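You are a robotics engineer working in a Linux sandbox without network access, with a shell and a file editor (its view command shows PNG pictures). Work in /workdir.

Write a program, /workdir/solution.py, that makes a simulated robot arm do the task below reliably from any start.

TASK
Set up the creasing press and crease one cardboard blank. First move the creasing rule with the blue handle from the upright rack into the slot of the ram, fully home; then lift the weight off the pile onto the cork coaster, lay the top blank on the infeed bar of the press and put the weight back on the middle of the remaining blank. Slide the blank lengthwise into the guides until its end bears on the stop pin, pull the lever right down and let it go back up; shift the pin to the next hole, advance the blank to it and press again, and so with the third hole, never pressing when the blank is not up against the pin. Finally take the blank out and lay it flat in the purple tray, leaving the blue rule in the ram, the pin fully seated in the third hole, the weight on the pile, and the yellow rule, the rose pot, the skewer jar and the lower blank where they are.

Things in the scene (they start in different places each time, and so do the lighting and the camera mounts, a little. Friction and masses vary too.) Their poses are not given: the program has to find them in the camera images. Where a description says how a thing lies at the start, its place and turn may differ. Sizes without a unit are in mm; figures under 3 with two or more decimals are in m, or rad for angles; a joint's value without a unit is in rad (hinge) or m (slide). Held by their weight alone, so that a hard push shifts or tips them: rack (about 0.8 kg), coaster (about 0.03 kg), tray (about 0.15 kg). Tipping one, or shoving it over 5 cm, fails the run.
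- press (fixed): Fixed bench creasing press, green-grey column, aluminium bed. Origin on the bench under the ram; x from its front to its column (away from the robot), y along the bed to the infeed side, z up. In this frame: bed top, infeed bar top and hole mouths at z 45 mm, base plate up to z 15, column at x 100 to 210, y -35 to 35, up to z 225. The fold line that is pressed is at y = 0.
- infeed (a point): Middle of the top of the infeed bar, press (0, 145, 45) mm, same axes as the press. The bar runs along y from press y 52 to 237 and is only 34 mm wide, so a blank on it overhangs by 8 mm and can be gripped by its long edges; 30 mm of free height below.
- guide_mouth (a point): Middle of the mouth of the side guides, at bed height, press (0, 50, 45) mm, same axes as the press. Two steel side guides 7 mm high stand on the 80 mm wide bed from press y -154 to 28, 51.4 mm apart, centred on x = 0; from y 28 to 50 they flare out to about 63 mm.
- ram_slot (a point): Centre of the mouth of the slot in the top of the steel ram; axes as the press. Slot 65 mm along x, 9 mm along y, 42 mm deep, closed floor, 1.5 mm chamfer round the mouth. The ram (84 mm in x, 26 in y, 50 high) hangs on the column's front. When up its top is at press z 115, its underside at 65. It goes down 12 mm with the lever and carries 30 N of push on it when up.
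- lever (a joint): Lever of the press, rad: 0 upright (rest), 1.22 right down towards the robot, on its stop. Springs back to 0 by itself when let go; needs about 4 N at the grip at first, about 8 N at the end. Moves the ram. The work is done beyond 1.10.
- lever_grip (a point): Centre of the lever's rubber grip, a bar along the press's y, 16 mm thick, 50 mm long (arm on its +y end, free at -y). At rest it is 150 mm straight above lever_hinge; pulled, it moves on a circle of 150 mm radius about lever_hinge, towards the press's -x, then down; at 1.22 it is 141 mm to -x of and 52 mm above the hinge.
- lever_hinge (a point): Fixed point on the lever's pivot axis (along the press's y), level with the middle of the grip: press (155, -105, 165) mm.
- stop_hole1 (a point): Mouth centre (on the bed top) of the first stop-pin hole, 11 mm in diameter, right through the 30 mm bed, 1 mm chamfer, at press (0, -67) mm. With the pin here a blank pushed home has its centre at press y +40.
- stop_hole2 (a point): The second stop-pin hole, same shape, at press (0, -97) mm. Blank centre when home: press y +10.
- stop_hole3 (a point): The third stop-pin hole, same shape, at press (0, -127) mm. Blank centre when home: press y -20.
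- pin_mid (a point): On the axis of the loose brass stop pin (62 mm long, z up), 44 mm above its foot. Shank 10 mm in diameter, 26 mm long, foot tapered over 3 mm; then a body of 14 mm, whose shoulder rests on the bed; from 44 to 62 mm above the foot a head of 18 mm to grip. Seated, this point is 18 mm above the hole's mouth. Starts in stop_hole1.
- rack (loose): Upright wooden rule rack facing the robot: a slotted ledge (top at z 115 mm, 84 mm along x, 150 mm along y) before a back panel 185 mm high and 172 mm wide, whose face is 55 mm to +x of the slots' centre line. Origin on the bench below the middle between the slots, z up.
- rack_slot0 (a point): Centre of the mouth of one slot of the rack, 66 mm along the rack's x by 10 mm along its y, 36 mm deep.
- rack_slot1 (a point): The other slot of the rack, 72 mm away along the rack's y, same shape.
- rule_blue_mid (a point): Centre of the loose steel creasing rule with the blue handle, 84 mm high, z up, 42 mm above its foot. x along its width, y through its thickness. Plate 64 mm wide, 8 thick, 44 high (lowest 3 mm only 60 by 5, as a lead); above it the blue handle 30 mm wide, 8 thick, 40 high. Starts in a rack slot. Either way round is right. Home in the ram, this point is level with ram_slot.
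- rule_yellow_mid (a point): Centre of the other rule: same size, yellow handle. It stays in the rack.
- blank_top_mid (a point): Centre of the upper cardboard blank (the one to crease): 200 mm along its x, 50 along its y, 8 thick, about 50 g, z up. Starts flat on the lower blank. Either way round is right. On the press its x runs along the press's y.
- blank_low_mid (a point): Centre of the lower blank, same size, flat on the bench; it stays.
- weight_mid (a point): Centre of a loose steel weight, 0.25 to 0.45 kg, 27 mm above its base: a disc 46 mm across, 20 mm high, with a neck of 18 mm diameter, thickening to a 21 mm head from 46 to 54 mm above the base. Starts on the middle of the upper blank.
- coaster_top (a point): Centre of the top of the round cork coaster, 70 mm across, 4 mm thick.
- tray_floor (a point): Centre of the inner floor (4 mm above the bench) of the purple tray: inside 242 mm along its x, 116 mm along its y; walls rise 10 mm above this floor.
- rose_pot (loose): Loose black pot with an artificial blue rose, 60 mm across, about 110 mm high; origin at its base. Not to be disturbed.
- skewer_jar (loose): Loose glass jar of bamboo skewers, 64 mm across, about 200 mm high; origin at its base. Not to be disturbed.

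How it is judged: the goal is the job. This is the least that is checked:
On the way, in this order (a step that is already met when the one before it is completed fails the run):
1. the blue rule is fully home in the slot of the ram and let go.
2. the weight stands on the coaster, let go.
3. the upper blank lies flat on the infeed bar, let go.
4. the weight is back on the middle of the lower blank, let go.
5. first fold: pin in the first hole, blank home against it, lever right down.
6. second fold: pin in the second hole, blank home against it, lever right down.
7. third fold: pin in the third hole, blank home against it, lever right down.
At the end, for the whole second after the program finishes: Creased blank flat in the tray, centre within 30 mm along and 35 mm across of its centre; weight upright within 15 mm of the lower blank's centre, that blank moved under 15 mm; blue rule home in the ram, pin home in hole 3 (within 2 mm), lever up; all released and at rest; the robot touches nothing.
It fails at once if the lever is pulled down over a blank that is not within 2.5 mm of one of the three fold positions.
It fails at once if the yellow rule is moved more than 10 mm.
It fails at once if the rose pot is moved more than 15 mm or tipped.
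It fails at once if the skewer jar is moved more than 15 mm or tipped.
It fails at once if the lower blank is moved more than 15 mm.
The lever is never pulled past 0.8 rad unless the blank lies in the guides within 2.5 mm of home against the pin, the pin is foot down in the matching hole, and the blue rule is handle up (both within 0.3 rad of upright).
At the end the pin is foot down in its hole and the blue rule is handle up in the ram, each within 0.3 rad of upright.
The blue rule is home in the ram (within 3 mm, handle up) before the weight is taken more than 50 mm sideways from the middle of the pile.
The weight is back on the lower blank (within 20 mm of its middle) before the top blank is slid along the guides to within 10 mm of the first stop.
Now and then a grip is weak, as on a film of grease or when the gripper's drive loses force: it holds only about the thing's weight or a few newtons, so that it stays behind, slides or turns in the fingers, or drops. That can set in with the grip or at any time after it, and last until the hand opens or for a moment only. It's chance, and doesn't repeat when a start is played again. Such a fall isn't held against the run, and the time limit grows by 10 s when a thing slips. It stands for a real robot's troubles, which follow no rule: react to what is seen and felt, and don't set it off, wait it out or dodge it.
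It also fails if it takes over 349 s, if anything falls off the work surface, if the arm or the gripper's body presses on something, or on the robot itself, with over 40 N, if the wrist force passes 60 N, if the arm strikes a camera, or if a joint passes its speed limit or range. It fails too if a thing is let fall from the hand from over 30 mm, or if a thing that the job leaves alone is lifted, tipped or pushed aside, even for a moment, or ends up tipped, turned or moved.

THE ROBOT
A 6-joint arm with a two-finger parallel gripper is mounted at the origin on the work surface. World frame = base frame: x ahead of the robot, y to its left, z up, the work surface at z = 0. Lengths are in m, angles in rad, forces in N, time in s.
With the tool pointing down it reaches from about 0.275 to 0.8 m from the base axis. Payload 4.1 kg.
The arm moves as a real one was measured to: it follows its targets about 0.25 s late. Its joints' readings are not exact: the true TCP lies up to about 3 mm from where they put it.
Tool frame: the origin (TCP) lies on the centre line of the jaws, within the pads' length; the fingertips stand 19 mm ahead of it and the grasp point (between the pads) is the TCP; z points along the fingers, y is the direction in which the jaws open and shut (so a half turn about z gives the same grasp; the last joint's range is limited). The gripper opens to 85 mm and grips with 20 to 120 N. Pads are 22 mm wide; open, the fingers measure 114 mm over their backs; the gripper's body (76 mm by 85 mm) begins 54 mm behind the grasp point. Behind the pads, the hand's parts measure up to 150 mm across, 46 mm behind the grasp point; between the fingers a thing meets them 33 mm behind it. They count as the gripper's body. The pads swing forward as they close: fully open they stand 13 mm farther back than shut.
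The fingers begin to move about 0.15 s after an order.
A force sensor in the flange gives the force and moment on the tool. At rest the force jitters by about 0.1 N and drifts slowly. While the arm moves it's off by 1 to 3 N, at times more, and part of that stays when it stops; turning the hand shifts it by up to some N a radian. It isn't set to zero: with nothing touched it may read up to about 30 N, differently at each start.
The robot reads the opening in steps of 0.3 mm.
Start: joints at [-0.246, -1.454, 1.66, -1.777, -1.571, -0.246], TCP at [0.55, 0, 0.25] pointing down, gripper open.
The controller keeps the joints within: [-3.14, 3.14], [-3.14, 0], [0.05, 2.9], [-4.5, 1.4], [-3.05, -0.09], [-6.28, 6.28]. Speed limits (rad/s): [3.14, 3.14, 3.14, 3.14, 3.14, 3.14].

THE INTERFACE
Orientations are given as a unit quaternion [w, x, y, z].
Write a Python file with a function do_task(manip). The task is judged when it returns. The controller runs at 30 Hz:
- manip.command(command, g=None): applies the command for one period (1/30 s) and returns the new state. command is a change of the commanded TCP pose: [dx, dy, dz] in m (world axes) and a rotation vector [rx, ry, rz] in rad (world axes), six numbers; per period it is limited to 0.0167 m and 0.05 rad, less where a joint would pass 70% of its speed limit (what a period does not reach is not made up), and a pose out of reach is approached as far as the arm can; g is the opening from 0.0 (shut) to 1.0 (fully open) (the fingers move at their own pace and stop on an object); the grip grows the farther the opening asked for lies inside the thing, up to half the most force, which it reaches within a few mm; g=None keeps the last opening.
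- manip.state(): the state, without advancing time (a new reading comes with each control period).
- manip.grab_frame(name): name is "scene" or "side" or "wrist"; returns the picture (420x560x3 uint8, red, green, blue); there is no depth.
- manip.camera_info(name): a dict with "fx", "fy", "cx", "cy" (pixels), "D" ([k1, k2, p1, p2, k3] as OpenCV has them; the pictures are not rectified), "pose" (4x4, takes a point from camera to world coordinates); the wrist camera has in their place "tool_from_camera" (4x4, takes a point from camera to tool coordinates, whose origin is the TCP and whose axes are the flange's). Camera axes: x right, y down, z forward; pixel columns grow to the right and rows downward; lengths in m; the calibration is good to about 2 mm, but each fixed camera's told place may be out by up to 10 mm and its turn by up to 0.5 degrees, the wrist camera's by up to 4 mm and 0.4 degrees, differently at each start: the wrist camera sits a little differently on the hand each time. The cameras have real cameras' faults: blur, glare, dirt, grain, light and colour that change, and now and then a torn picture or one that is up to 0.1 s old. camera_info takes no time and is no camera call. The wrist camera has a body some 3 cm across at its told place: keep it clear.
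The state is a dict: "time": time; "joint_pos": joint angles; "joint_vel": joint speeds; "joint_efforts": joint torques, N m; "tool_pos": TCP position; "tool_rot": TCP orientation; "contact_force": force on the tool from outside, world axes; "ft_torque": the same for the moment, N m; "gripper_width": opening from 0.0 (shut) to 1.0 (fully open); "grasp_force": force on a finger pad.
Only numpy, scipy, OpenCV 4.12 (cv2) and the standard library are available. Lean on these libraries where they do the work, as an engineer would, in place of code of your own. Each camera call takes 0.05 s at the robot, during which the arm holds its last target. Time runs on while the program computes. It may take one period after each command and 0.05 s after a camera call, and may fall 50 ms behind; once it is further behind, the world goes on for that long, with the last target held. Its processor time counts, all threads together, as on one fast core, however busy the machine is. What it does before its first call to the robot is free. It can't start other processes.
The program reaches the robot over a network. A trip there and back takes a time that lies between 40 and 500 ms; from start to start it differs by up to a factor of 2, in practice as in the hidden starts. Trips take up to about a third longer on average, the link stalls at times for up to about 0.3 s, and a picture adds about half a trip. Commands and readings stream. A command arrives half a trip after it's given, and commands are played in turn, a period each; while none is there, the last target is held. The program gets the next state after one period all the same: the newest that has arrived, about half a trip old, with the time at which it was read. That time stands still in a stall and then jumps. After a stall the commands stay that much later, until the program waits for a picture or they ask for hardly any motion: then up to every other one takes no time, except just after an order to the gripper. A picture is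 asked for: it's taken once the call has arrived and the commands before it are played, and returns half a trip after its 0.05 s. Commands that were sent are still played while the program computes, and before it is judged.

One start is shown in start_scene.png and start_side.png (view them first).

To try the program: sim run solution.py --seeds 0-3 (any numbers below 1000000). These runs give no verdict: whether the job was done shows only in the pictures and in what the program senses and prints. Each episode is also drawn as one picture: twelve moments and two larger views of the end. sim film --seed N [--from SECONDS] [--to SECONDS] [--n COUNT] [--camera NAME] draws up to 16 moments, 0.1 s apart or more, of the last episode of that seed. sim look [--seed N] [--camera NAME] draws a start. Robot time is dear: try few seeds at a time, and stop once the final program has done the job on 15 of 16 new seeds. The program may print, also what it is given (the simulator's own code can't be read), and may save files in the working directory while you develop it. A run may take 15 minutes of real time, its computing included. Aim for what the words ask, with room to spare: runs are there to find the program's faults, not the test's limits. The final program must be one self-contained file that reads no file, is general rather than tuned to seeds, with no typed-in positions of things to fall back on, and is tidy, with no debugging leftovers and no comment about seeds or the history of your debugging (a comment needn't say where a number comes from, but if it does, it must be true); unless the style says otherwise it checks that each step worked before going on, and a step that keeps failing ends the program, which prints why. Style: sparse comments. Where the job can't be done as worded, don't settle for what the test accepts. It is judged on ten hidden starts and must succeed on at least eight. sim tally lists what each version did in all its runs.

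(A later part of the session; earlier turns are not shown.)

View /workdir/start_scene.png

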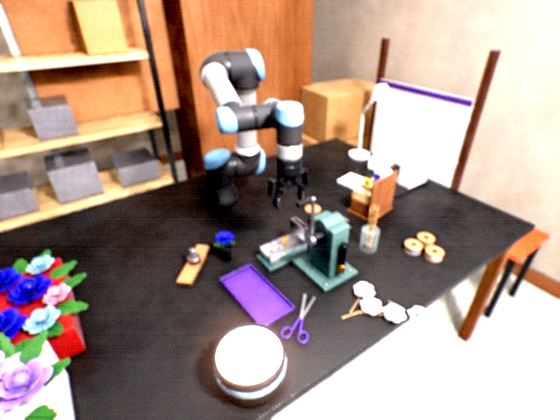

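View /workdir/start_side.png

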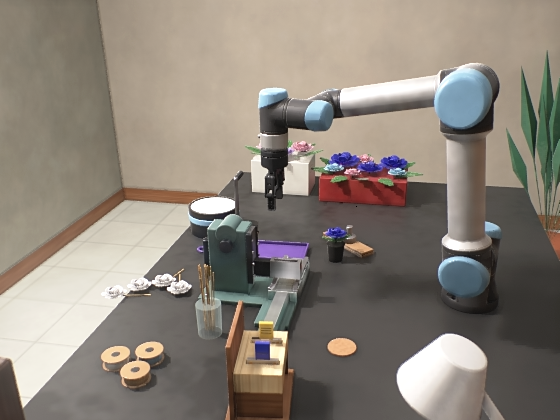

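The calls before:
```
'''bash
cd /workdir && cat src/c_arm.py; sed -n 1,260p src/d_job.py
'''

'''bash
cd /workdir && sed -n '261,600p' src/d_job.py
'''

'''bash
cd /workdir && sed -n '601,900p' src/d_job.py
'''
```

```text
# ---------------------------------------------------------------- the arm

SENSOR_BEHIND = 225
LINK_RADIUS = 46


def hand(position, yaw, lean=(0, 0, 0)):
    """Tool pose pointing down with the camera on the yaw side, then leant by a world rotation vector."""
    return pose(position, rot(lean) @ rot(UP * yaw) @ FLIP)


def heading(T):
    return np.arctan2(T[0, 1], -T[1, 1])


def next_heading(now, wanted):
    """The equivalent of wanted that is nearest to now without winding up the last joint."""
    turn = now + wrap(wanted - now)
    return wrap(turn) if abs(turn) > max(4.6, abs(now) + 0.6) else turn


def from_knot(row):
    return pose(row[:3], rot(UP * row[3]) @ rot(row[4:]) @ FLIP)


def resample(wanted, known, rows):
    return np.column_stack([np.interp(wanted, known, column) for column in rows.T])


def shifted(T, offset):
    return pose(T[:3, 3] + offset, T[:3, :3])


def lowest(T, opening):
    """Height of the lowest corner of the pads."""
    return T[2, 3] + tip_ahead(opening) * T[2, 2] - 11 * abs(T[2, 0])


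def wrist_links(T):
    """Centres of balls that fill the wrist and the end of the forearm, and how far the arm is stretched."""
    outer = at(T, -254 * UP)
    bearing = np.arctan2(outer[1], outer[0]) - np.arcsin(min(134 / np.linalg.norm(outer[:2]), 1))
    out, axis = np.array([[np.cos(bearing), np.sin(bearing), 0], [-np.sin(bearing), np.cos(bearing), 0]])
    inner = outer + 100 * unit(np.cross(axis, T[:3, 2]))
    forearm = inner - 134 * axis
    links = [(at(T, -190 * UP), outer), (outer, inner), (inner + 25 * axis, inner - 60 * axis),
             (inner - 80 * axis, forearm - 25 * axis), (forearm, forearm - 100 * out)]
    steps = np.linspace(0, 1, 5)[:, None]
    return np.vstack([a + steps * (b - a) for a, b in links]), np.linalg.norm(forearm - 163 * UP)


class Arm:
    """Motion and touch. held is the width of the gripped thing; while wary, a weak grip interrupts the motion."""

    def __init__(self, manip):
        self.manip = manip
        self.camera = Camera(manip.camera_info("wrist"))
        self.state = manip.state()
        self.target = self.tool
        self.asked, self.held, self.lost_at = 85.0, None, None
        self.last_felt = self.position
        self.wary = self.weakened = False
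        self.forces = deque([np.array(self.state["contact_force"])], maxlen=8)
        self.zero, self.zero_torque = self.forces[0], np.array(self.state["ft_torque"])

    @property
    def tool(self):
        turn = Rotation.from_quat(np.roll(self.state["tool_rot"], -1))
        return pose(1000 * np.array(self.state["tool_pos"]), turn.as_matrix())

    @property
    def position(self):
        return 1000 * np.array(self.state["tool_pos"])

    @property
    def opening(self):
        return 85 * self.state["gripper_width"]

    def force(self, readings=3):
        return np.mean(list(self.forces)[-readings:], axis=0) - self.zero

    def moment(self, point):
        """Moment on the tool about point since the last tare, in N mm."""
        torque = 1000 * (np.array(self.state["ft_torque"]) - self.zero_torque)
        return torque - np.cross(point - at(self.tool, -SENSOR_BEHIND * UP), self.force())

    def step(self, T):
        shift = T[:3, 3] - self.target[:3, 3]
        turn = Rotation.from_matrix(T[:3, :3] @ self.target[:3, :3].T).as_rotvec()
        shift, turn = shift / max(1, np.linalg.norm(shift) / 16.5), turn / max(1, np.linalg.norm(turn) / 0.049)
        self.state = self.manip.command(np.r_[shift / 1000, turn], self.asked / 85)
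        self.target = pose(self.target[:3, 3] + shift, rot(turn) @ self.target[:3, :3])
        self.forces.append(np.array(self.state["contact_force"]))
        if self.state["grasp_force"] > 0.3:
            self.last_felt = self.position
        if self.held and self.opening < self.held - 7:
            self.held, self.lost_at = None, self.last_felt
            raise Failed("it slipped out of the fingers")
        if self.held and self.state["grasp_force"] < 42:
            self.weakened = True
            if self.wary:
                raise WeakGrip("the grip went weak")

    def wait(self, seconds):
        for _ in range(round(seconds / DT)):
            self.step(self.target)

    def settle(self, goal, within):
        for _ in range(40):
            self.step(goal)
            if np.abs(at(self.tool - goal, [(0, 0, 0), (100, 0, -150)])).max() < within:
                return True
        return False

    def tare(self):
        self.wait(0.17)
        self.zero, self.zero_torque = self.zero + self.force(5), np.array(self.state["ft_torque"])

    def knots(self, goals):
        """Position, unwrapped heading and lean of the target and of each goal."""
        rows, turn = [], self.state["joint_pos"][0] - self.state["joint_pos"][5]
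        for T in [self.target, *goals]:
            turn = next_heading(turn, heading(T))
            rows.append(np.r_[T[:3, 3], turn, Rotation.from_matrix(rot(-UP * turn) @ T[:3, :3] @ FLIP).as_rotvec()])
        return np.array(rows)

    def path(self, goals, speed):
        """Poses, one a period, along straight lines through the goals, with the corners eased."""
        knots = self.knots(goals)
        legs = np.diff(knots, axis=0)
        slew = np.diff(np.arctan2(knots[:, 1], knots[:, 0]))
        spans = np.max([np.linalg.norm(legs[:, :3], axis=1) / speed, np.linalg.norm(legs[:, 3:], axis=1) / 1.4,
                        np.abs(slew) / 1.0, np.abs(legs[:, 3] - slew) / 1.4], axis=0)
        times = np.r_[0, np.cumsum(spans + 1e-6)]
        half = 1 if speed < 100 else 4 if self.held else 3
        clock = np.arange(-half, times[-1] / DT + half + 1) * DT
        rows = uniform_filter1d(resample(clock, times, knots), 2 * half + 1, axis=0, mode="nearest")
        return [from_knot(row) for row in rows[1:]]

    def move(self, *goals, speed=420, within=0.25, limit=30):
        """Moves through the goals; backs off and fails if the force changes by more than limit."""
        before, fastest = self.force(), 0
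        for T in self.path(goals, speed):
            self.step(T)
            fastest = max(fastest, np.abs(self.state["joint_vel"]).max())
            push = self.force(2) - before
            if np.linalg.norm(push) > limit:
                here = self.tool
                self.step(shifted(here, unit(push) * 3))
                self.settle(here, 0.3)
                raise Failed("the hand ran into something")
        if not self.settle(goals[-1], within if fastest < 1.8 else 0.25) and speed > 100:
            # The controller drops what a joint's speed limit cuts off, so start again from where the hand is.
            self.target = self.tool
            self.move(goals[-1], speed=40, within=within, limit=10)

    def feel(self, direction, distance, stop=4.0, lead=1.3, give=False):
        """Creeps along direction until something resists; tells whether it did within distance.

        The target is never more than lead ahead of the hand, which bounds the force even if the link stalls.
        With give, the hand yields sideways and stops only once it makes no more headway.
        """
        def ahead():
            return (self.target[:3, 3] - self.position) @ direction

        self.tare()
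        start, slack, recent = self.position, max(ahead(), 0), deque(maxlen=24)
        then, deadline = -1, self.state["time"] + distance / lead + 4
        while self.state["time"] < deadline:
            if self.state["time"] > then:
                recent.append((self.position - start) @ direction)
            then, resistance = self.state["time"], -self.force(2) @ direction
            steps = np.diff(recent)
            stuck = len(recent) == recent.maxlen and steps.sum() < 0.1
            slowed = len(steps) > 5 and steps[-2:].mean() < 0.5 * steps.mean()
            touching = resistance > (stop if slowed else 2 * stop)
            if recent[-1] > distance or stuck or (touching and not give):
                break
            shift = direction * min(slack + (0.8 if resistance > stop else lead) - ahead(), 0.4)
            self.step(shifted(self.target, shift + give * self.yielding(direction)))
        stopped = recent[-1] <= distance
        back = direction * (slack - ahead())
        rest = shifted(self.target, back)
        if stopped and not give:
            self.step(shifted(rest, back))
            self.wait(DT)
        self.step(rest)
        self.wait(0.3)
        return stopped

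    def yielding(self, axis):
        """One period's sideways shift that eases the force across axis."""
        side = self.force() - axis * (self.force() @ axis)
        return unit(side) * np.clip(np.linalg.norm(side) - 1.5, 0, 20) * 0.12 * DT

    def jaws(self, opening, give_across=None):
        self.asked = opening
        seen = deque(maxlen=4)
        start, before = self.state["time"], self.opening
        while self.state["time"] < start + 2.5:
            then = self.state["time"]
            shift = np.zeros(3) if give_across is None else self.yielding(give_across)
            self.step(shifted(self.target, shift))
            if self.state["time"] > then:
                seen.append(self.opening)
            due = self.state["time"] > start + (0.55 if abs(self.opening - before) > 2 else 1.2)
            if due and np.ptp(seen) < 0.2 and np.linalg.norm(shift) < 0.005:
                break

    def grip(self, width):
        self.tare()
        self.jaws(max(width - 10, 0), UP)
        if not width - 6 < self.opening < width + 2.5:
            raise Failed(f"the fingers closed to {self.opening:.0f} mm on a thing of {width} mm")
        self.held, self.weakened = width, False

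    def release(self, opening):
        self.held = None
        self.jaws(opening)

    def look(self):
        self.wait(0.1)
        picture = self.manip.grab_frame("wrist")
        self.step(self.target)
        return View(self.camera, picture, self.tool, self.opening)


# ---------------------------------------------------------------- getting about

BENCH = (100, 800, -680, 680)
LOW = 16
LEVEL = (10, 10, 0, 0, 0, 0.1)
ANY_YAW = np.arange(24) * PI / 12
EITHER_WAY = np.array([0, PI])
LEANS = np.arange(-4, 5) * 0.16


def detours(a, b, swerve):
    """Routes from a to b along arcs near the robot's base; swerve widens the arcs at one end or the other."""
    first, last = np.arctan2(a[1], a[0]), np.arctan2(b[1], b[0])
    swerve = np.copysign(swerve, last - first)
    routes = []
    for span in {(first - swerve, last), (first, last + swerve)}:
        arc = np.c_[np.cos(np.linspace(*span, 8)), np.sin(np.linspace(*span, 8))]
        for radius in (320, 370, 420):
            out, back = (end * (np.linalg.norm(p) - 100 * abs(swerve)) for end, p in ((arc[0], a), (arc[-1], b)))
            routes += [np.vstack([a, out, radius * part, back, b]) for part in (arc, arc[1:-1])]
    return routes


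class Cell:
    """The arm and a map of what stands on the bench."""

    def __init__(self, manip):
        self.arm = Arm(manip)
        self.solids = {}
        self.load = np.empty((0, 3))
        self.bench = 0.0
        self.handling = None

    def obstacles(self, but=()):
        return [box for name, boxes in self.solids.items() if name not in but for box in boxes]

    def floor(self, point, but=()):
        return max([self.bench] + [box.top for box in self.obstacles(but) if box.top < 60 and box.gap(point) <= 0])

    def body(self, poses, opening, load=()):
        """Balls that outline the hand, the camera, a load and the wrist in each pose: centres and radii."""
        x, y, z = self.arm.camera.mount[:3, 3]
        faces = [(-w, w, y0, y1, z1) for w, y0, y1, _, z1 in finger_boxes(opening)]
        faces += [(-38, 38, -43, 43, -54), (-38, 38, -43, 43, -100), (-40, 40, -40, 40, -145)]
        shape = np.vstack([rectangle(*face, step=12)[:, :3] for face in faces] + [*load, (x - 25, y, z), (x, y, z)])
        centres = np.array([np.vstack([at(T, shape), wrist_links(T)[0]]) for T in poses])
        return centres, np.repeat([0, 24, LINK_RADIUS], [len(shape) - 2, 2, centres.shape[1] - len(shape)])

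    def clearances(self, poses, opening):
        centres, radii = self.body(poses, opening)
        room = np.full(len(poses), np.inf)
        for box in self.obstacles([self.handling]):
            if box.top > min(centres[..., 2].min() + 14, 100):
                gap, above = box.gap(centres), centres[..., 2] - box.top
                distance = np.where((gap > 0) & (above > 0), np.hypot(gap, above), np.maximum(gap, above))
                room = np.minimum(room, (distance - radii).min(axis=1))
        return room

    def merits(self, poses, opening):
        """Rates hand poses by the room round them, the turning they need and the arm's reach.

        Unmapped clutter may stand outside the area that the mapped things span, so a low camera is kept within it.
        """
        corners = [at(box.T, (x, y, 0))[:2] for box in self.obstacles()
                   for x in (box.low[0], box.high[0]) for y in (box.low[1], box.high[1])]
        area = cv2.convexHull(np.float32(corners + [(0, 0)]))
        now = self.arm.knots([])[0, 3]
        costs = []
        for T in poses:
            x, y, z = at(T, self.arm.camera.mount[:3, 3])
            astray = np.clip(-cv2.pointPolygonTest(area, (x, y), True), 0, max(200 - z, 0))
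            stretch = max(abs(wrist_links(T)[1] - 510) - 270, 0)
            costs.append(3 * abs(next_heading(now, heading(T)) - now) + 0.3 * astray + stretch)
        room = self.clearances(poses, opening)
        return np.minimum(room, 25) + 4 * np.minimum(room, 12) - costs

    def roomiest(self, poses, opening, penalties=0):
        return poses[np.argmax(self.merits(poses, opening) - penalties)]

    def transfer(self, sources, places, grasps, penalties, opening):
        """Hand poses for picking up and setting down, by the grasp that suits both ends best."""
        picks, puts = ([T @ grasp for grasp in grasps for T in ends] for ends in (sources, places))
        first, second = (self.merits(poses, opening).reshape(len(grasps), -1) for poses in (picks, puts))
        best = np.argmax(first.max(axis=1) + second.max(axis=1) - penalties)
        dbg('grasp', grasps[best][0, 2:], first[best].max(), second[best].max())
        return sources[first[best].argmax()] @ grasps[best], [T @ grasps[best] for T in places]

    def plan(self, goal, opening):
        """A way to above goal that clears everything; a load stays low and over bare bench where it can."""
        def sweep(route):
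            run = np.r_[0, np.cumsum(np.linalg.norm(np.diff(route, axis=0), axis=1) + 1e-6)]
            rows = np.linspace(*ends, int(np.clip(run[-1] / 20 + 5 * abs(ends[1, 3] - ends[0, 3]), 8, 50)))
            rows[:, :2], rows[:, 2] = resample(np.linspace(0, run[-1], len(rows)), run, route), 0
            poses = [from_knot(row) for row in rows]
            centres, radii = self.body(poses, opening, load)
            depths = radii - centres[..., 2]
            height = self.bench + LOW + depths.max() + margin
            for box in tall:
                gaps = box.gap(centres) - radii
                at_ends = gaps[[0, -1]].min()
                near = depths[gaps < (at_ends - 2 if 8 < at_ends < 16 else 14)]
                underneath = near.min(initial=1) > 0 and max(height, *ends[:, 2]) + 15 < box.low[2]
                if near.size and not underneath:
                    height = max(height, box.top + near.max() + margin)
            rows[:, 2] = np.linspace(*np.maximum(ends[:, 2], height), len(rows))
            stretch = max(wrist_links(shifted(T, UP * z))[1] for T, z in zip(poses, rows[:, 2]))
            covered = np.mean(np.min([box.gap(rows) for box in self.obstacles()], axis=0) < 35) * len(load)
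            return run[-1] * (1 + 5 * covered) + (2 + 6 * len(load)) * height + 50 * max(stretch - 785, 0), height, rows

        def lowest_cost(routes):
            return min(map(sweep, routes), key=lambda result: result[0])

        ends = self.arm.knots([goal])
        load, margin = ([self.load], 30) if self.arm.held else ((), 15)
        tall = sorted((box for box in self.obstacles() if box.top > self.bench + LOW), key=lambda box: box.low[2])
        far = np.linalg.norm(ends[1, :2] - ends[0, :2]) > 200
        _, height, rows = lowest_cost([ends[:, :2]] + (detours(*ends[:, :2], 0) if load and far else []))
        if height > max(260, *ends[:, 2] + 40):
            _, height, rows = lowest_cost([rows[:, :2]] + detours(*ends[:, :2], 0.2))
        return [from_knot(row) for row in rows]

    def travel(self, goal, opening=None, within=0.25):
        """Up, across and down to goal, changing to the given opening on the way across."""
        arm = self.arm
        if not arm.held and self.clearances([goal], opening)[0] < -15:
            raise Failed("there is no room for the hand")
        if goal[2, 3] < 130 and self.clearances([goal], opening or arm.opening)[0] < 7: dbg('room', goal[:3, 3], self.clearances([goal], opening or arm.opening)) #dbg
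        way = self.plan(goal, max(opening or 0, arm.opening))
        speed = 300 if arm.held else 420
        if way[0][2, 3] > arm.target[2, 3] + 1:
            arm.move(way[0], speed=150 if arm.held else speed, within=25)
        if opening is not None:
            arm.asked = opening
        arm.move(*way, speed=speed, within=15)
        if opening is not None and abs(arm.opening - opening) > 5:
            arm.jaws(opening)
        arm.move(goal, speed=340 if not arm.held else 110 if arm.weakened else 250, within=within)

    def rise(self, height, speed=200, within=3.0, limit=30):
        self.arm.move(shifted(self.arm.target, UP * height), speed=speed, within=within, limit=limit)

    def pick(self, width, load, height=0, goal=None, sunk=0):
        """Grips and lifts by height, or high enough to set off for goal; sunk is how deep the thing stands in a hole.

        If the grip is felt to go weak on the way up, the thing is put back and gripped afresh.
        """
        arm, self.load = self.arm, load
        for _ in range(4):
            arm.grip(width)
            source = arm.target
            if goal is not None:
                height = max(height, self.plan(goal, width)[0][2, 3] - source[2, 3])
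            try:
                arm.wary = True
                self.rise(height, 70 if sunk else 130, within=5, limit=20)
                return source
            except WeakGrip as weak:
                print(f"{arm.state['time']:.0f} s: {weak}")
            finally:
                arm.wary = False
            up = arm.position[2] - source[2, 3]
            arm.move(shifted(source, UP * min(up + 2, sunk + 30)), speed=150, within=0.5)
            up = arm.position[2] - source[2, 3]
            arm.feel(-UP, max(up, 0), lead=1.5, give=sunk > 0)
            if sunk and arm.position[2] - source[2, 3] > sunk - 6:
                arm.move(shifted(source, UP * height), speed=70)
                return source
            arm.release(width + 16)
            arm.move(source, speed=40, limit=12)
        raise Failed("the grip keeps going weak")

    def look_down(self, point, height, yaws=None):
        """A picture from straight above point, which then shows clear of the fingers."""
        poses = []
        for yaw in heading(self.arm.target) + ANY_YAW[::2] if yaws is None else yaws:
            T = hand((0, 0, 0), yaw, rot(UP * yaw) @ (0, -0.28, 0))
            poses.append(shifted(T, point + UP * height - at(T, self.arm.camera.mount[:3, 3])))
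        T = self.roomiest(poses, 85)
        while self.clearances([T], 85)[0] < 15:
            T = shifted(T, UP * 15)
        self.travel(T, 85, within=0.6)
        return self.arm.look()

    def scan(self):
        views = []
        self.rise(max(400 - self.arm.position[2], 0), 420, within=40)
        for y, lean in ((-290, -0.42), (-150, -0.22), (50, -0.2), (230, -0.12), (380, -0.03)):
            self.arm.asked = 85
            self.arm.move(hand((490, y, 480), -PI / 2, (lean, 0, 0)), within=1)
            views.append(self.arm.look())
        return views

    def hunt(self, last_seen):
        """Yields ever wider views, and the area to search in them, for a thing that has gone astray."""
        spot = last_seen if self.arm.lost_at is None else self.arm.lost_at
        self.arm.lost_at = None
        spot = spot * (1, 1, 0)
        yield [self.look_down(unit(spot) * max(np.linalg.norm(spot), 370), 480)], around(spot, 200)
        yield self.scan(), BENCH

    def search_levels(self, views, model, yaws, area, levels, scale, avoid=()):
        return max((search(views, model, yaws, area, self.bench + z, scale, avoid) for z in levels),
                   key=lambda found: found[1])

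    def attempt(self, what, thing, step, *args):
        """Runs a step until it works; after a failure whatever is held is set down and let go."""
        arm, self.handling = self.arm, thing
        for _ in range(5):
            try:
                step(*args)
                arm.lost_at = None
                return
            except Failed as failure:
                print(f"{arm.state['time']:.0f} s, {what}: {failure}")
            with suppress(Failed):
                arm.settle(arm.target, 0.5)
                if arm.held:
                    arm.feel(-UP, 200, lead=1.6)
            if arm.asked < arm.opening - 2 or arm.lost_at is not None:
                arm.release(min(arm.asked + 26, 85))
        raise Failed(f"could not {what}")


# ---------------------------------------------------------------- the job

RULE_GRASP = pose((0, 0, 69), FLIP)
PIN_GRASP = pose((0, 0, 57), FLIP)
RULE_SHAPE = np.vstack([rectangle(-32, 32, -4, 4, z, 12)[:, :3] for z in (0, 44)])
PIN_SHAPE = circle(0, 0, 0, 5, 6)[:, :3]
Lying = namedtuple("Lying", "model shape length width height slope")
LYING_RULE = Lying(FALLEN_RULE, RULE_SHAPE, 84, 30, 4, 0)
LYING_PIN = Lying(FALLEN_PIN, PIN_SHAPE, 62, 18, 7, 0.097)
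PRESS_BOXES = [(-38, 50, -167, 243, 0, 15), (50, 225, -75, 75, 0, 15), (-40, 40, -155, 52, 0, 45),
               (-17, 17, 52, 237, 0, 45), (26, 43, -155, 52, 0, 52), (-43, -26, -155, 52, 0, 52),
               (-42, 90, -13, 13, 65, 115), (82, 215, -70, 55, 0, 225),
               (146, 164, -82, -60, 0, 324), (146, 164, -131, -70, 305, 324)]
RACK_BOXES = [(-50, 75, -86, 86, 0, 115), (55, 66, -86, 86, 0, 185)]
TRAY_BOXES = [(-124, 124, -61, 61, 0, 4), (-124, 124, 58, 61, 0, 14), (-124, 124, -61, -58, 0, 14),
              (121, 124, -61, 61, 0, 14), (-124, -121, -61, 61, 0, 14)]
HOPS = [(0, 1.2), (0, -1.2), (1.2, 0), (-1.2, 0), (0, 3), (0, -3), (3, 0), (-3, 0)]


def rule_in_plane(view, T, pivot, xs, zs, angles):
    """Where the rule is that was at T and may have slid and turned in its own plane, and how well that fits."""
    def best(*ranges):
        grid = np.stack(np.meshgrid(*ranges), axis=-1).reshape(-1, 4)
        moves = np.tile(np.eye(4), (len(grid), 1, 1))
        moves[:, :3, :3] = rot(grid[:, 3:] * (0, 1, 0))
        moves[:, :3, 3] = UP * pivot + np.einsum("nij,nj->ni", moves[:, :3, :3], grid[:, :3] - UP * pivot)
        scores = rate(view, RULE_EDGE, T @ moves)
        move = moves[scores.argmax()]
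        move[1, 3] = 0
        dbg('  rule', grid[scores.argmax()], scores.max())
        return T @ move, scores.max()

    unmoved = best(np.arange(-2, 2.1, 0.25), np.arange(-1.2, 1.3, 0.4), [0], [0])
    moved = best(xs, [-0.4, 0.4], zs, angles)
    return moved if moved[1] > unmoved[1] + 0.1 else unmoved
```

```text
class Job(Cell):
    def __init__(self, manip):
        super().__init__(manip)
        self.press = self.rack = self.rule_slot = self.tray = self.coaster = None
        self.blank = self.lower = self.weight = None
        self.pin = 0
        self.blank_sure = self.blank_moved = False

    def run(self):
        self.attempt("map the bench", None, self.survey)
        self.attempt("put the blue rule in the ram", "rule", self.mount_rule)
        self.attempt("put the weight on the coaster", "weight", self.move_weight, at(self.coaster, (0, 0, 4)))
        self.attempt("lay the blank on the infeed bar", "blank", self.move_blank, self.on_bed(147), (10, 4, 0.05))
        self.attempt("put the weight back on the pile", "weight", self.move_weight, at(self.lower, (0, 0, 8)))
        for hole in range(3):
            if hole:
                self.attempt(f"move the pin to hole {hole + 1}", "pin", self.move_pin, hole)
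            self.attempt(f"feed the blank to stop {hole + 1}", "blank", self.feed, hole)
            self.attempt(f"press fold {hole + 1}", "lever", self.pull_lever)
        self.attempt("draw the blank out of the guides", "blank", self.draw_out)
        self.attempt("lay the blank in the tray", "blank", self.move_blank, shifted(self.tray, UP * 4), (15, 20, 0.12))

    def at_press(self, x, y, z, turn=-PI / 2, lean=(0, 0, 0)):
        return hand(at(self.press, (x, y, z)), yaw_of(self.press) + turn, self.press[:3, :3] @ lean)

    def on_bed(self, y):
        return flat_pose(*at(self.press, (0, y, 45)), yaw_of(self.press) - PI / 2)

    # ------------------------------------------------------------ mapping

    def survey(self):
        def find(name, model, yaws, least, boxes, z=0):
            taken = [Box(box.T, *np.c_[box.low, box.high].ravel(), box.pad + 25) for box in self.obstacles()]
            T, score = search(views, model, yaws, BENCH, self.bench + z, avoid=taken)
            dbg(name, T[:2, 3], yaw_of(T), score)
            if score < least:
                raise Failed(f"cannot see the {name}")
            self.solids[name] = [Box(T, *box) for box in boxes]
            return T

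        self.solids, self.arm.camera.mount = {}, self.arm.camera.told
        views = self.scan()
        facing, lying = np.arange(-0.9, 0.91, 0.03), np.arange(0, PI, 0.04)
        self.press = find("press", BED, facing, 0.4, PRESS_BOXES)
        self.calibrate()
        self.rack = find("rack", RACK + RACK_SLOTS, facing, 0.35, RACK_BOXES)
        self.tray = find("tray", TRAY, lying, 0.3, TRAY_BOXES)
        find("rose", ROSE, [0], 0.35, [(0, 0, 0, 0, 0, 113, 37)])
        self.blank = find("pile", BLANK, lying, 0.4, [(-100, 100, -25, 25, -8, 0)], 8)
        self.coaster = find("coaster", COASTER, [0], 0.35, [(0, 0, 0, 0, 0, 4, 35)])
        find("jar", JAR, [0], 0.1, [(0, 0, 0, 0, 0, 205, 42)])
        self.solids["rule"] = [Box(self.rack, -32, 32, -41, 41, 0, 163), Box(self.press, -15, 15, -4, 4, 0, 157)]
        self.solids["pin"] = [Box(self.press, -9, 9, -136, -58, 0, 81)]
        self.note_blank(self.blank)
        self.lower = shifted(self.blank, -8 * UP)
        self.note_weight(at(self.blank, (0, 0, 8)))

    def calibrate(self):
        """Fits the press and the camera's mount together to views from three sides, then feels for the height."""
        views = []
        for x, y, turn in ((0, 150, -PI / 2), (-20, -55, -PI / 2), (-25, -30, 0), (-20, -45, PI / 2), (0, 100, PI / 2)):
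            self.travel(self.at_press(x, y, 225, turn), 85)
            views.append(self.arm.look())
        yaws = yaw_of(self.press) + np.arange(-0.03, 0.031, 0.015)
        starts = [search([view], PRESS, yaws, around(self.press[:3, 3], 15), scale=1.5)[0] for view in views]
        hiding = [Box(self.press, -41, 90, -12, 12, 65, 110), Box(self.press, -10, 10, -77, -57, 45, 81)]
        m0 = self.arm.camera.mount #dbg
        self.press, share = fit(views, PRESS, self.press, (10, 10, 2, 0.002, 0.002, 0.1), (6, 6, 5, 4, 4), hiding,
                                (2, 2, 2, 0.004, 0.004, 0.004), starts)
        dbg('press', self.press[:3, 3], yaw_of(self.press), share, (self.arm.camera.mount - m0)[:3, 3])
        if share < 0.4:
            raise Failed("the close views of the press do not agree")
        spot = at(self.press, (0, 100, 45))
        error = self.touch(hand(spot, yaw_of(self.press) + PI / 2), spot[2], 7, 8)
        dbg('z error', error)
        self.press = shifted(self.press, UP * error)
        self.arm.camera.mount[2, 3] -= error
        self.bench = self.press[2, 3]
        self.solids["press"] = [Box(self.press, *box) for box in PRESS_BOXES]

    def touch(self, T, level, above, below, **how):
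        """How much higher than level the surface under the hand pose T is, felt with the shut fingertips."""
        self.travel(shifted(T, UP * (level + above - lowest(T, 0))), 0)
        if not self.arm.feel(-UP, above + below, **how):
            raise Failed("felt no surface where one should be")
        return lowest(self.arm.tool, 0) - level

    # ------------------------------------------------------------ rule and pin

    def insert(self, seat, grasp, depth, gap, measure=None):
        """Lowers the held thing into its seat, trying round about if it catches on the mouth, and lets it go.

        grasp is the tool's pose on the thing. Tells whether it was felt to bottom at just the right height.
        """
        arm = self.arm
        sure, hops = gap <= 5 and measure is not None, cycle(HOPS)
        aim, hop, nudge = np.zeros(2), (0, 0), 0
        for tries in range(11):
            home = shifted(seat @ grasp, seat[:3, :2] @ (aim + hop))
            arm.move(shifted(home, UP * (depth + gap)), speed=60, limit=15)
            stopped = sure and arm.feel(-UP, gap + 8, lead=1.5, give=True)
            if not stopped:
                if sure and not arm.weakened:
                    self.rise(home[2, 3] + 6 - arm.position[2], 30, 1, limit=20)
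                stopped = arm.feel(-UP, arm.position[2] - home[2, 3] + 4, lead=1.5, give=True)
            short = arm.position[2] - home[2, 3]
            dbg('insert', aim, hop, stopped, short, arm.force())
            # A corner that catches shows in the moment about the mouth.
            caught = -arm.moment(at(seat, depth * UP)) @ seat[:3, 1] / max(arm.force()[2], 3)
            if abs(caught) > 14 and (tries < 4 or tries % 2):
                nudge = -np.sign(caught) * (0.4 if caught * nudge > 0 else 0.85)
                aim[0] += nudge
            else:
                hop = next(hops)
            dbg('caught', caught)
            if measure and not (stopped and abs(short) < 1.5):
                grasp = measure(grasp)
            if arm.position[2] - (seat @ grasp)[2, 3] < depth - 8:
                arm.release(arm.held + 16)
                return stopped and abs(short) < 1.5 and not arm.weakened
            gap = max(arm.position[2] - (seat @ grasp)[2, 3] - depth + 2, 0)
            self.rise(2, 60, 1)
        raise Failed("it does not go in")

    def find_fallen(self, model, last_seen):
        for views, area in self.hunt(last_seen):
            tall = [box for box in self.obstacles([self.handling]) if box.top > 60]
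            T, _ = self.search_levels(views, model, np.arange(0, 2 * PI, 0.15), area, (0, 45), 2.0, tall)
            spot = T[:3, 3]
            view = self.look_down(spot, 260)
            T, score = search([view], model, np.arange(0, 2 * PI, 0.06), around(spot, 25), self.floor(spot), 1.0)
            dbg('fallen', T[:3, 3], yaw_of(T), score)
            if score > 0.58:
                return fit([view], model, T, LEVEL, (4, 2.5))[0]
        raise Failed("cannot find it lying flat anywhere")

    def right_fallen(self, part, seats):
        """Grips a lying rule or pin at 45 degrees by its top end, so that the hand can stand it up over a seat."""
        def aslant(T):
            return [T @ hand((length / 2 - 4, 0, 33), yaw, (0, PI / 4, 0)) for yaw in EITHER_WAY]

        arm, length, width = self.arm, part.length, part.width
        T = self.find_fallen(part.model, seats[0][:3, 3])
        if self.merits([shifted(grasp, -12 * UP) for grasp in aslant(T)], width + 14).max() < 10:
            # Too cramped for that: first carry it, still lying, to a clear spot.
            spots = [rot(UP * a) @ (r, 0, self.bench) for r in (340, 380, 420) for a in np.arange(-1, 1, 0.1)]
            spot = max(spots, key=lambda p: min(110, *(box.gap(p) for box in self.obstacles()))
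                       - 0.05 * np.linalg.norm(p - T[:3, 3]))
            places = [flat_pose(*spot, yaw) for yaw in ANY_YAW[::2]]
            place = max(places, key=lambda place: self.merits(aslant(place), width + 14).max())
            reach = self.roomiest([T @ hand((length / 2 - width * 0.7, 0, 31), yaw) for yaw in EITHER_WAY], width + 14)
            self.travel(reach, width + 14)
            arm.feel(-UP, 18)
            self.rise(2.5, 60, 0.25)
            hover = place @ np.linalg.inv(T) @ reach
            self.pick(width, circle(0, 0, 21, length * 0.75, 24)[:, :3], goal=hover)
            self.travel(hover)
            arm.feel(-UP, 18)
            arm.release(width + 14)
            T = self.find_fallen(part.model, spot)
        self.travel(self.roomiest(aslant(T), width + 14), width + 14)
        arm.feel(-UP, 18)
        self.rise(0.7 * (tip_ahead(width) - tip_ahead(width + 14)) + 0.8, 60, 0.25)
        middle = T @ pose(part.height * UP, rot((0, PI / 2 - part.slope, 0)) @ rot(UP * PI / 2))
        grasp = np.linalg.inv(middle @ pose(-length / 2 * UP)) @ arm.tool
        self.pick(width, inside(grasp, part.shape), 25)
        hover = self.roomiest([shifted(seat @ grasp, UP * (length * 0.6)) for seat in seats], width + 20)
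        self.travel(hover)
        return shifted(hover, -UP * (length * 0.6)) @ np.linalg.inv(grasp), grasp

    def find_rule_slot(self):
        view = self.look_down(at(self.rack, (10, 0, 115)), 270, [yaw_of(self.rack)])
        self.rack, share = fit([view], RACK, self.rack, LEVEL, (9, 5, 3))
        handles = [at(self.rack, np.mgrid[-20:21, y - 8:y + 9, 150:151].reshape(3, 1, -1).T) for y in SLOT_Y]
        warmth = [sample(view.shade("warm"), view.project(points)).mean() for points in handles]
        dbg('rack', self.rack[:3, 3], share, np.array(warmth))
        if share < 0.35:
            raise Failed("cannot make out the rack")
        return self.rack @ pose((0, SLOT_Y[np.argmin(warmth)], 79))

    def rule_standing_in(self, slot):
        self.travel(shifted(slot @ RULE_GRASP, UP * 85), 85, within=0.6)
        view = self.arm.look()
        T, score = rule_in_plane(view, slot, 36, np.arange(-9, 10, 1.5), np.arange(0, 43, 3), np.arange(-0.7, 0.71, 0.04))
        handle = np.vstack([chain([(15, y, 50), (15, y, 84), (-12, y, 84)])[:, :3] for y in (-2, 2)])
        blue = sample(view.shade("blue"), view.project(at(T, handle[None]))).mean() - np.median(view.shade("blue"))
        dbg('standing', score, blue)
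        return T if score > 0.3 and blue > 22 else None

    def rule_in_hand(self, grasp):
        view = self.arm.look()
        T, _ = rule_in_plane(view, view.tool @ np.linalg.inv(grasp), grasp[2, 3], np.arange(-3, 3.1, 1.5),
                             np.arange(-32, 21, 2), np.arange(-0.48, 0.49, 0.03))
        return np.linalg.inv(T) @ view.tool

    def mount_rule(self):
        arm = self.arm
        seat = flat_pose(*at(self.press, (0, 0, 73)), yaw_of(self.press))
        seats = [seat @ flat_pose(0, 0, 0, yaw) for yaw in EITHER_WAY]
        if self.rule_slot is None:
            rule = self.rule_slot = self.find_rule_slot()
        else:
            slots = sorted((self.rule_slot, seat), key=lambda T: np.linalg.norm(T[:3, 3] - arm.position))
            rule = next((T for T in map(self.rule_standing_in, slots) if T is not None), None)
        if rule is None:
            home = self.insert(*self.right_fallen(LYING_RULE, seats), 42, 7)
        else:
            reach = self.roomiest([rule @ flat_pose(0, 0, 0, yaw) @ RULE_GRASP for yaw in EITHER_WAY], 30, (0, 20))
            self.travel(reach @ pose(-38 * UP), 30, within=1.5)
            arm.move(reach, speed=90, limit=12)
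            hover = shifted(seat @ RULE_GRASP, UP * 80)
            self.pick(8, inside(RULE_GRASP, RULE_SHAPE), 50, hover, sunk=36)
            self.travel(hover, within=0.6)
            grasp = self.rule_in_hand(RULE_GRASP)
            slid = arm.weakened or np.abs(grasp - RULE_GRASP)[2].max() > 1e-3
            if slid and self.clearances([seat @ grasp], 30)[0] < 5:
                seat = seats[1]
                self.travel(shifted(seat @ grasp, UP * 60))
            home = self.insert(seat, grasp, 42, 12 if slid else 5, self.rule_in_hand)
        if not home:
            proud = self.touch(seat @ RULE_GRASP, seat[2, 3] + 84, 36, 4, lead=1.5, give=True)
            dbg('proud', proud)
            if proud > 2:
                raise Failed(f"the rule stands {proud:.0f} mm proud")

    def view_bed(self):
        return self.look_down(at(self.press, (0, -50, 53)), 290, [yaw_of(self.press) - PI / 2])

    def pin_hole(self):
        """The hole in which the pin is seen to stand, or None."""
        view = self.view_bed()
        bed = at(self.press, (0, -90, 45))
        _, fallen = search([view], FALLEN_PIN, np.arange(0, 2 * PI, 0.1), around(bed, 70), bed[2], 1.5)
        play = np.mgrid[-2:2.1:0.5, -2:2.1:0.5, 0:1].reshape(3, -1).T
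        poses = [self.press @ pose(p + (0, y, 0)) for y in HOLE_Y for p in play]
        pin, empty = (rate(view, model, poses).reshape(3, -1).max(axis=1) for model in (SEATED_PIN, OPEN_HOLE))
        dbg('pin', pin, empty, fallen)
        pin[empty > 0.6] = 0
        return int(pin.argmax()) if pin.max() > 0.22 and fallen < 0.68 else None

    def move_pin(self, hole):
        arm = self.arm
        seats = [flat_pose(*at(self.press, (0, y, 19)), yaw_of(self.press) - PI / 2) for y in HOLE_Y]
        if self.pin is None:
            self.pin, self.blank_sure = self.pin_hole(), False
        source, self.pin, seated = self.pin, None, False
        if source is None:
            turns = [seats[hole] @ flat_pose(0, 0, 0, yaw) for yaw in ANY_YAW]
            self.insert(*self.right_fallen(LYING_PIN, turns), 26, 7)
        elif source != hole:
            self.travel(seats[source] @ PIN_GRASP, 32)
            grasp = np.linalg.inv(seats[source]) @ self.pick(18, inside(PIN_GRASP, PIN_SHAPE), 31, sunk=26)
            arm.settle(arm.target, 1)
            if arm.feel(unit((seats[hole] - seats[source])[:3, 3]), 2.5, stop=3):
                raise Failed("the pin did not come clear of its hole")
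            seated = self.insert(seats[hole], grasp, 26, 5)
        self.pin = hole if seated else self.pin_hole()
        if self.pin != hole:
            raise Failed("the pin is not in the hole")

    # ------------------------------------------------------------ weight

    def note_weight(self, base):
        self.weight = base
        self.solids["weight"] = [Box(pose(base), 0, 0, 0, 0, 0, 54, 23)]

    def see_weight(self, point):
        view = self.look_down(point, 300)
        T, _ = search([view], WEIGHT, [0], around(point, 40), point[2], 1.0)
        T, score = search([view], WEIGHT, [0], around(T[:3, 3], 8), self.floor(T[:3, 3], ["weight"]), 0.7)
        dbg('weight', T[:3, 3], T[:3, 3] - point, score)
        if score > 0.33:
            self.note_weight(T[:3, 3])
        return score > 0.33

    def find_weight(self):
        if self.arm.lost_at is None and self.see_weight(self.weight):
            return
        for views, area in self.hunt(self.weight):
            tall = [box for box in self.obstacles(["weight"]) if box.top > 70]
            T, _ = self.search_levels(views, WEIGHT, [0], area, (0, 8, 16, 45), 1.5, tall)
            if self.see_weight(T[:3, 3]):
                return
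        raise Failed("cannot find the weight standing anywhere")

    def move_weight(self, place):
        arm = self.arm
        expected = self.weight
        self.find_weight()
        if np.linalg.norm((self.weight - place)[:2]) < 7:
            return
        grasps = [hand(45 * UP, 0, (0, lean, 0)) for lean in LEANS]
        yaws = heading(arm.target) + ANY_YAW
        sources, places = ([flat_pose(*point, yaw) for yaw in yaws] for point in (self.weight, place))
        grasp, puts = self.transfer(sources, places, grasps, 50 * np.abs(LEANS), 45)
        if np.linalg.norm(self.weight - expected) < 20:
            self.travel(grasp, 45)
        else:
            self.travel(shifted(grasp, 20 * UP), 45)
            arm.feel(-UP, 20, lead=1.6)
        # The last stretch is felt from well above, because the weight may have slid down in the fingers.
        hover = shifted(self.roomiest(puts, 45), 26 * UP)
        self.pick(21, circle(0, 0, 45, 23, 12)[:, :3], goal=hover)
        self.travel(hover)
        arm.look() #dbg
        r = arm.feel(-UP, 32, stop=5, lead=1.5)
        dbg('weight down', r, arm.position - place)
        arm.release(45)
        self.note_weight(place)
        if not self.see_weight(place) or np.linalg.norm((self.weight - place)[:2]) > 7:
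            raise Failed("the weight is not standing in its place")

    # ------------------------------------------------------------ blank

    def note_blank(self, T):
        self.blank = T
        high = at(T, BLANK[0][2][:, :3])[:, 2].max()
        self.solids["blank"] = [Box(flat_pose(*T[:2, 3], 0, yaw_of(T)), -100, 100, -25, 25, 0, high)]

    def see_blank(self):
        """Looks for the blank lying flat near where it should be."""
        view = self.look_down(self.blank[:3, 3], 340, yaw_of(self.blank) + EITHER_WAY)
        yaws = yaw_of(self.blank) + np.arange(-0.12, 0.13, 0.03)
        T, _ = search([view], BLANK, yaws, around(self.blank[:3, 3], 30), self.blank[2, 3], 1.5)
        hiding = [Box(self.press, -42, 90, -13, 13, 65, 115), Box(self.press, -16, 16, -5, 5, 115, 158)]
        T, share = fit([view], BLANK, T, LEVEL, (5, 3), hiding)
        dbg('blank', T[:3, 3], inside(self.blank, T[:3, 3]), wrap(yaw_of(T) - yaw_of(self.blank)), share)
        if share > 0.55:
            self.note_blank(T)
        return share > 0.55

    def find_blank(self):
        if self.arm.lost_at is None and self.see_blank():
            return
        lower_edges = at(self.lower, BLANK[0][2][:, :3])
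        for views, area in self.hunt(self.blank[:3, 3]):
            for view in views:
                view.ignore(lower_edges)
            T, score = self.search_levels(views, STRAY_BLANK, np.arange(0, PI, 0.04), area, (4, 22, 45), 2.5)
            dbg('stray blank', T[:3, 3], yaw_of(T), score)
```

```text
            if score > 0.35:
                views = [self.look_down(at(T, (0, y, 0)), 340, yaw_of(T) + EITHER_WAY) for y in (-45, 45)]
                for view in views:
                    view.ignore(lower_edges)
                yaws = yaw_of(T) + np.arange(-0.12, 0.13, 0.03)
                starts = [search([view], BLANK, yaws, around(T[:3, 3], 30), T[2, 3], 2.0)[0] for view in views]
                T, share = fit(views, BLANK, T, (20, 20, 20, 0.15, 0.2, 0.1), (14, 10, 7, 4, 3), starts=starts)
                dbg('  fit', T[:3, 3], T[:3, 2], share)
                if share > 0.55 and T[2, 2] > 0.75:
                    return self.note_blank(T)
            if np.linalg.norm((self.blank - self.lower)[:2, 3]) < 50 and self.see_blank():
                return
        raise Failed("cannot find the blank")

    def lies_at(self, place, tolerance):
        x, y, z = inside(place, self.blank[:3, 3])
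        turn = wrap(yaw_of(self.blank) - yaw_of(place), PI)
        return np.all(np.abs([x, y, turn]) < tolerance) and abs(z) < 4 and self.blank[2, 2] > 0.997

    def reach_for_blank(self, grasp):
        """Brings the pads beside the blank, just above whatever it lies on."""
        arm = self.arm
        if self.lies_at(self.on_bed(145), (60, 12, 0.3)) and grasp[2, 2] < -0.995:
            return self.travel(grasp, 66)
        on_pile = self.lies_at(shifted(self.lower, 8 * UP), (20, 8, 0.1))
        error = self.touch(grasp, lowest(grasp, 50) + 6, 6, 12)
        dbg('top', error)
        if on_pile and error < -5:
            self.note_blank(self.on_bed(145))
            raise Failed("only the lower blank is on the pile")
        self.rise(2, 60, 1)
        arm.jaws(66)
        grasp = shifted(grasp, UP * error)
        if arm.feel(-UP, arm.position[2] - grasp[2, 3] - 0.5):
            grasp = shifted(arm.target, 3 * UP)
        arm.move(grasp, speed=60)

    def move_blank(self, place, tolerance):
        arm = self.arm
        self.find_blank()
        if self.lies_at(place, tolerance):
            return
        if not self.blank_moved:
            self.lower, self.blank_moved = shifted(self.blank, -8 * UP), True
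        options = [(x, lean) for x in range(-75, 76, 25) for lean in LEANS]
        grasps = [hand((x + 10 * np.sin(lean), 0, 0), 0, (0, lean, 0)) for x, lean in options]
        grasps = [shifted(G, UP * (2 - lowest(G, 50))) for G in grasps]
        sources, places = ([T @ flat_pose(0, 0, 0, yaw) for yaw in EITHER_WAY] for T in (self.blank, place))
        grasp, puts = self.transfer(sources, places, grasps, np.abs(options) @ (0.45, 60), 66)
        self.reach_for_blank(grasp)
        hover = shifted(self.roomiest(puts, 64), 9 * UP)
        self.pick(50, inside(grasp, at(self.blank, rectangle(-100, 100, -25, 25, 0, 12)[:, :3])), goal=hover)
        self.travel(hover)
        self.note_blank(place)
        arm.look() #dbg
        r = arm.feel(-UP, 13)
        dbg('blank down', r, inside(place, arm.position))
        arm.release(64)
        if not (self.see_blank() and self.lies_at(place, tolerance)):
            raise Failed("the blank is not lying in its place")
        self.blank_sure = True

    def blank_y(self):
        return inside(self.press, self.blank[:3, 3])[1]

    def blank_end(self, view, model, ys):
        """Which of the positions ys along the bed the blank is seen to lie at, or None."""
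        scores = rate(view, model, [self.on_bed(y) for y in ys])
        dbg('in guides', ys[scores.argmax()], scores.max(), 'next', scores[abs(ys - ys[scores.argmax()]) > 4].max())
        return ys[scores.argmax()] if scores.max() > 0.33 else None

    def find_blank_on_bed(self):
        self.arm.lost_at = None
        for x, y in ((0, 130), (-50, 90), (0, 190)):
            view = self.look_down(at(self.press, (x, y, 53)), 320, [yaw_of(self.press) - PI / 2])
            seen = self.blank_end(view, BLANK_REAR, np.arange(-30, 170, 0.5))
            if seen is not None:
                return self.note_blank(self.on_bed(seen))
        raise Failed("cannot see the blank on the press")

    def slide_blank(self, distance):
        """Moves the blank along the bed, gripping it as near its middle as the ram allows."""
        arm = self.arm
        y = self.blank_y()
        ys = np.maximum(y + np.arange(-60, 61, 20), 72 - min(distance, 0))
        grasps = [self.at_press(0, at_y, 61, lean=(-0.15, 0, 0)) for at_y in ys]
        self.travel(self.roomiest(grasps, 64, 0.3 * np.abs(ys - y)), 64)
        arm.grip(50)
        along, speed = np.sign(distance) * self.press[:3, 1], 70 if distance > 0 else 22
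        for _ in range(round(abs(distance) / speed / DT)):
            arm.step(shifted(arm.target, along * speed * DT + arm.yielding(along)))
            if -arm.force() @ along > 12:
                arm.step(arm.tool)
                raise Failed("the blank jams in the guides")
        arm.settle(arm.target, 1.5)
        dbg('slid', arm.force())
        arm.release(62)
        self.find_blank_on_bed()

    def feed(self, hole):
        """Pushes the blank's end with the shut fingers until it is felt to bear on the pin, then looks for a gap."""
        arm = self.arm
        ahead, home = -self.press[:3, 1], HOLE_Y[hole] + 107
        if not self.blank_sure:
            self.find_blank_on_bed()
        self.blank_sure = False
        if self.blank_y() > 110:
            self.slide_blank(104 - self.blank_y())
        if self.blank_y() > 110:
            raise Failed("the blank stayed behind")
        self.travel(self.at_press(0, self.blank_y() + 117, 67), 0, within=1)
        arm.move(self.at_press(0, home + 115, 67), speed=50, within=0.5, limit=12)
        stopped = arm.feel(ahead, 8, lead=1.0)
        off = inside(self.press, arm.position)[1] - 111 - home
        dbg('fed', stopped, off, arm.force())
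        arm.move(shifted(arm.target, -4 * ahead), speed=60, within=2)
        view = self.view_bed()
        seen = self.blank_end(view, BLANK_FRONT, home + np.arange(-6, 8, 0.5))
        if not stopped or abs(off) > 2.5 or (seen is not None and abs(seen - home) > 2):
            raise Failed("the blank is not up against the pin")
        self.note_blank(self.on_bed(home))
        self.blank_sure = True

    def draw_out(self):
        if not self.blank_sure:
            self.find_blank_on_bed()
        self.blank_sure = False
        for _ in range(3):
            if self.blank_y() < 135:
                self.slide_blank(min(145 - self.blank_y(), 100))
        if self.blank_y() < 135:
            raise Failed("the blank stayed in the guides")

    # ------------------------------------------------------------ lever

    def pull_lever(self):
        """Hooks the grip loosely between the fingers, leads it round onto its stop and follows it back up."""
        def slack(angle):
            return 8 * np.array([np.cos(0.45 * angle), 0, np.sin(0.45 * angle)])

        def on_arc(angle):
            grip = hinge + 150 * np.array([-np.sin(angle), 0, np.cos(angle)])
            return self.at_press(*grip - slack(angle), lean=(0, -0.45 * angle, 0))

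        arm, hinge = self.arm, np.array([155, -108, 165])
        arc = [on_arc(angle) for angle in np.linspace(-0.055, 1.19, 20)]
        self.travel(shifted(arc[0], UP * 42), 32, within=1.5)
        arm.move(arc[0], speed=120, within=4, limit=15)
        arm.move(*arc[1:], speed=120, within=4)
        stopped = arm.feel(self.press[:3, :3] @ (-np.cos(1.21), 0, -np.sin(1.21)), 14)
        x, _, z = inside(self.press, arm.position) + slack(1.19) - hinge
        dbg('lever', stopped, round(np.arctan2(-x, z), 3) * 100, arm.force())
        arm.move(*arc[::-1], speed=200, within=10)
        self.rise(45, within=10)
        if not stopped or np.arctan2(-x, z) < 1.17:
            raise Failed("the lever was not felt to reach its stop")


def do_task(manip):
    try:
        Job(manip).run()
        print("done")
    except Failed as failure:
        print(f"gave up: {failure}")
```

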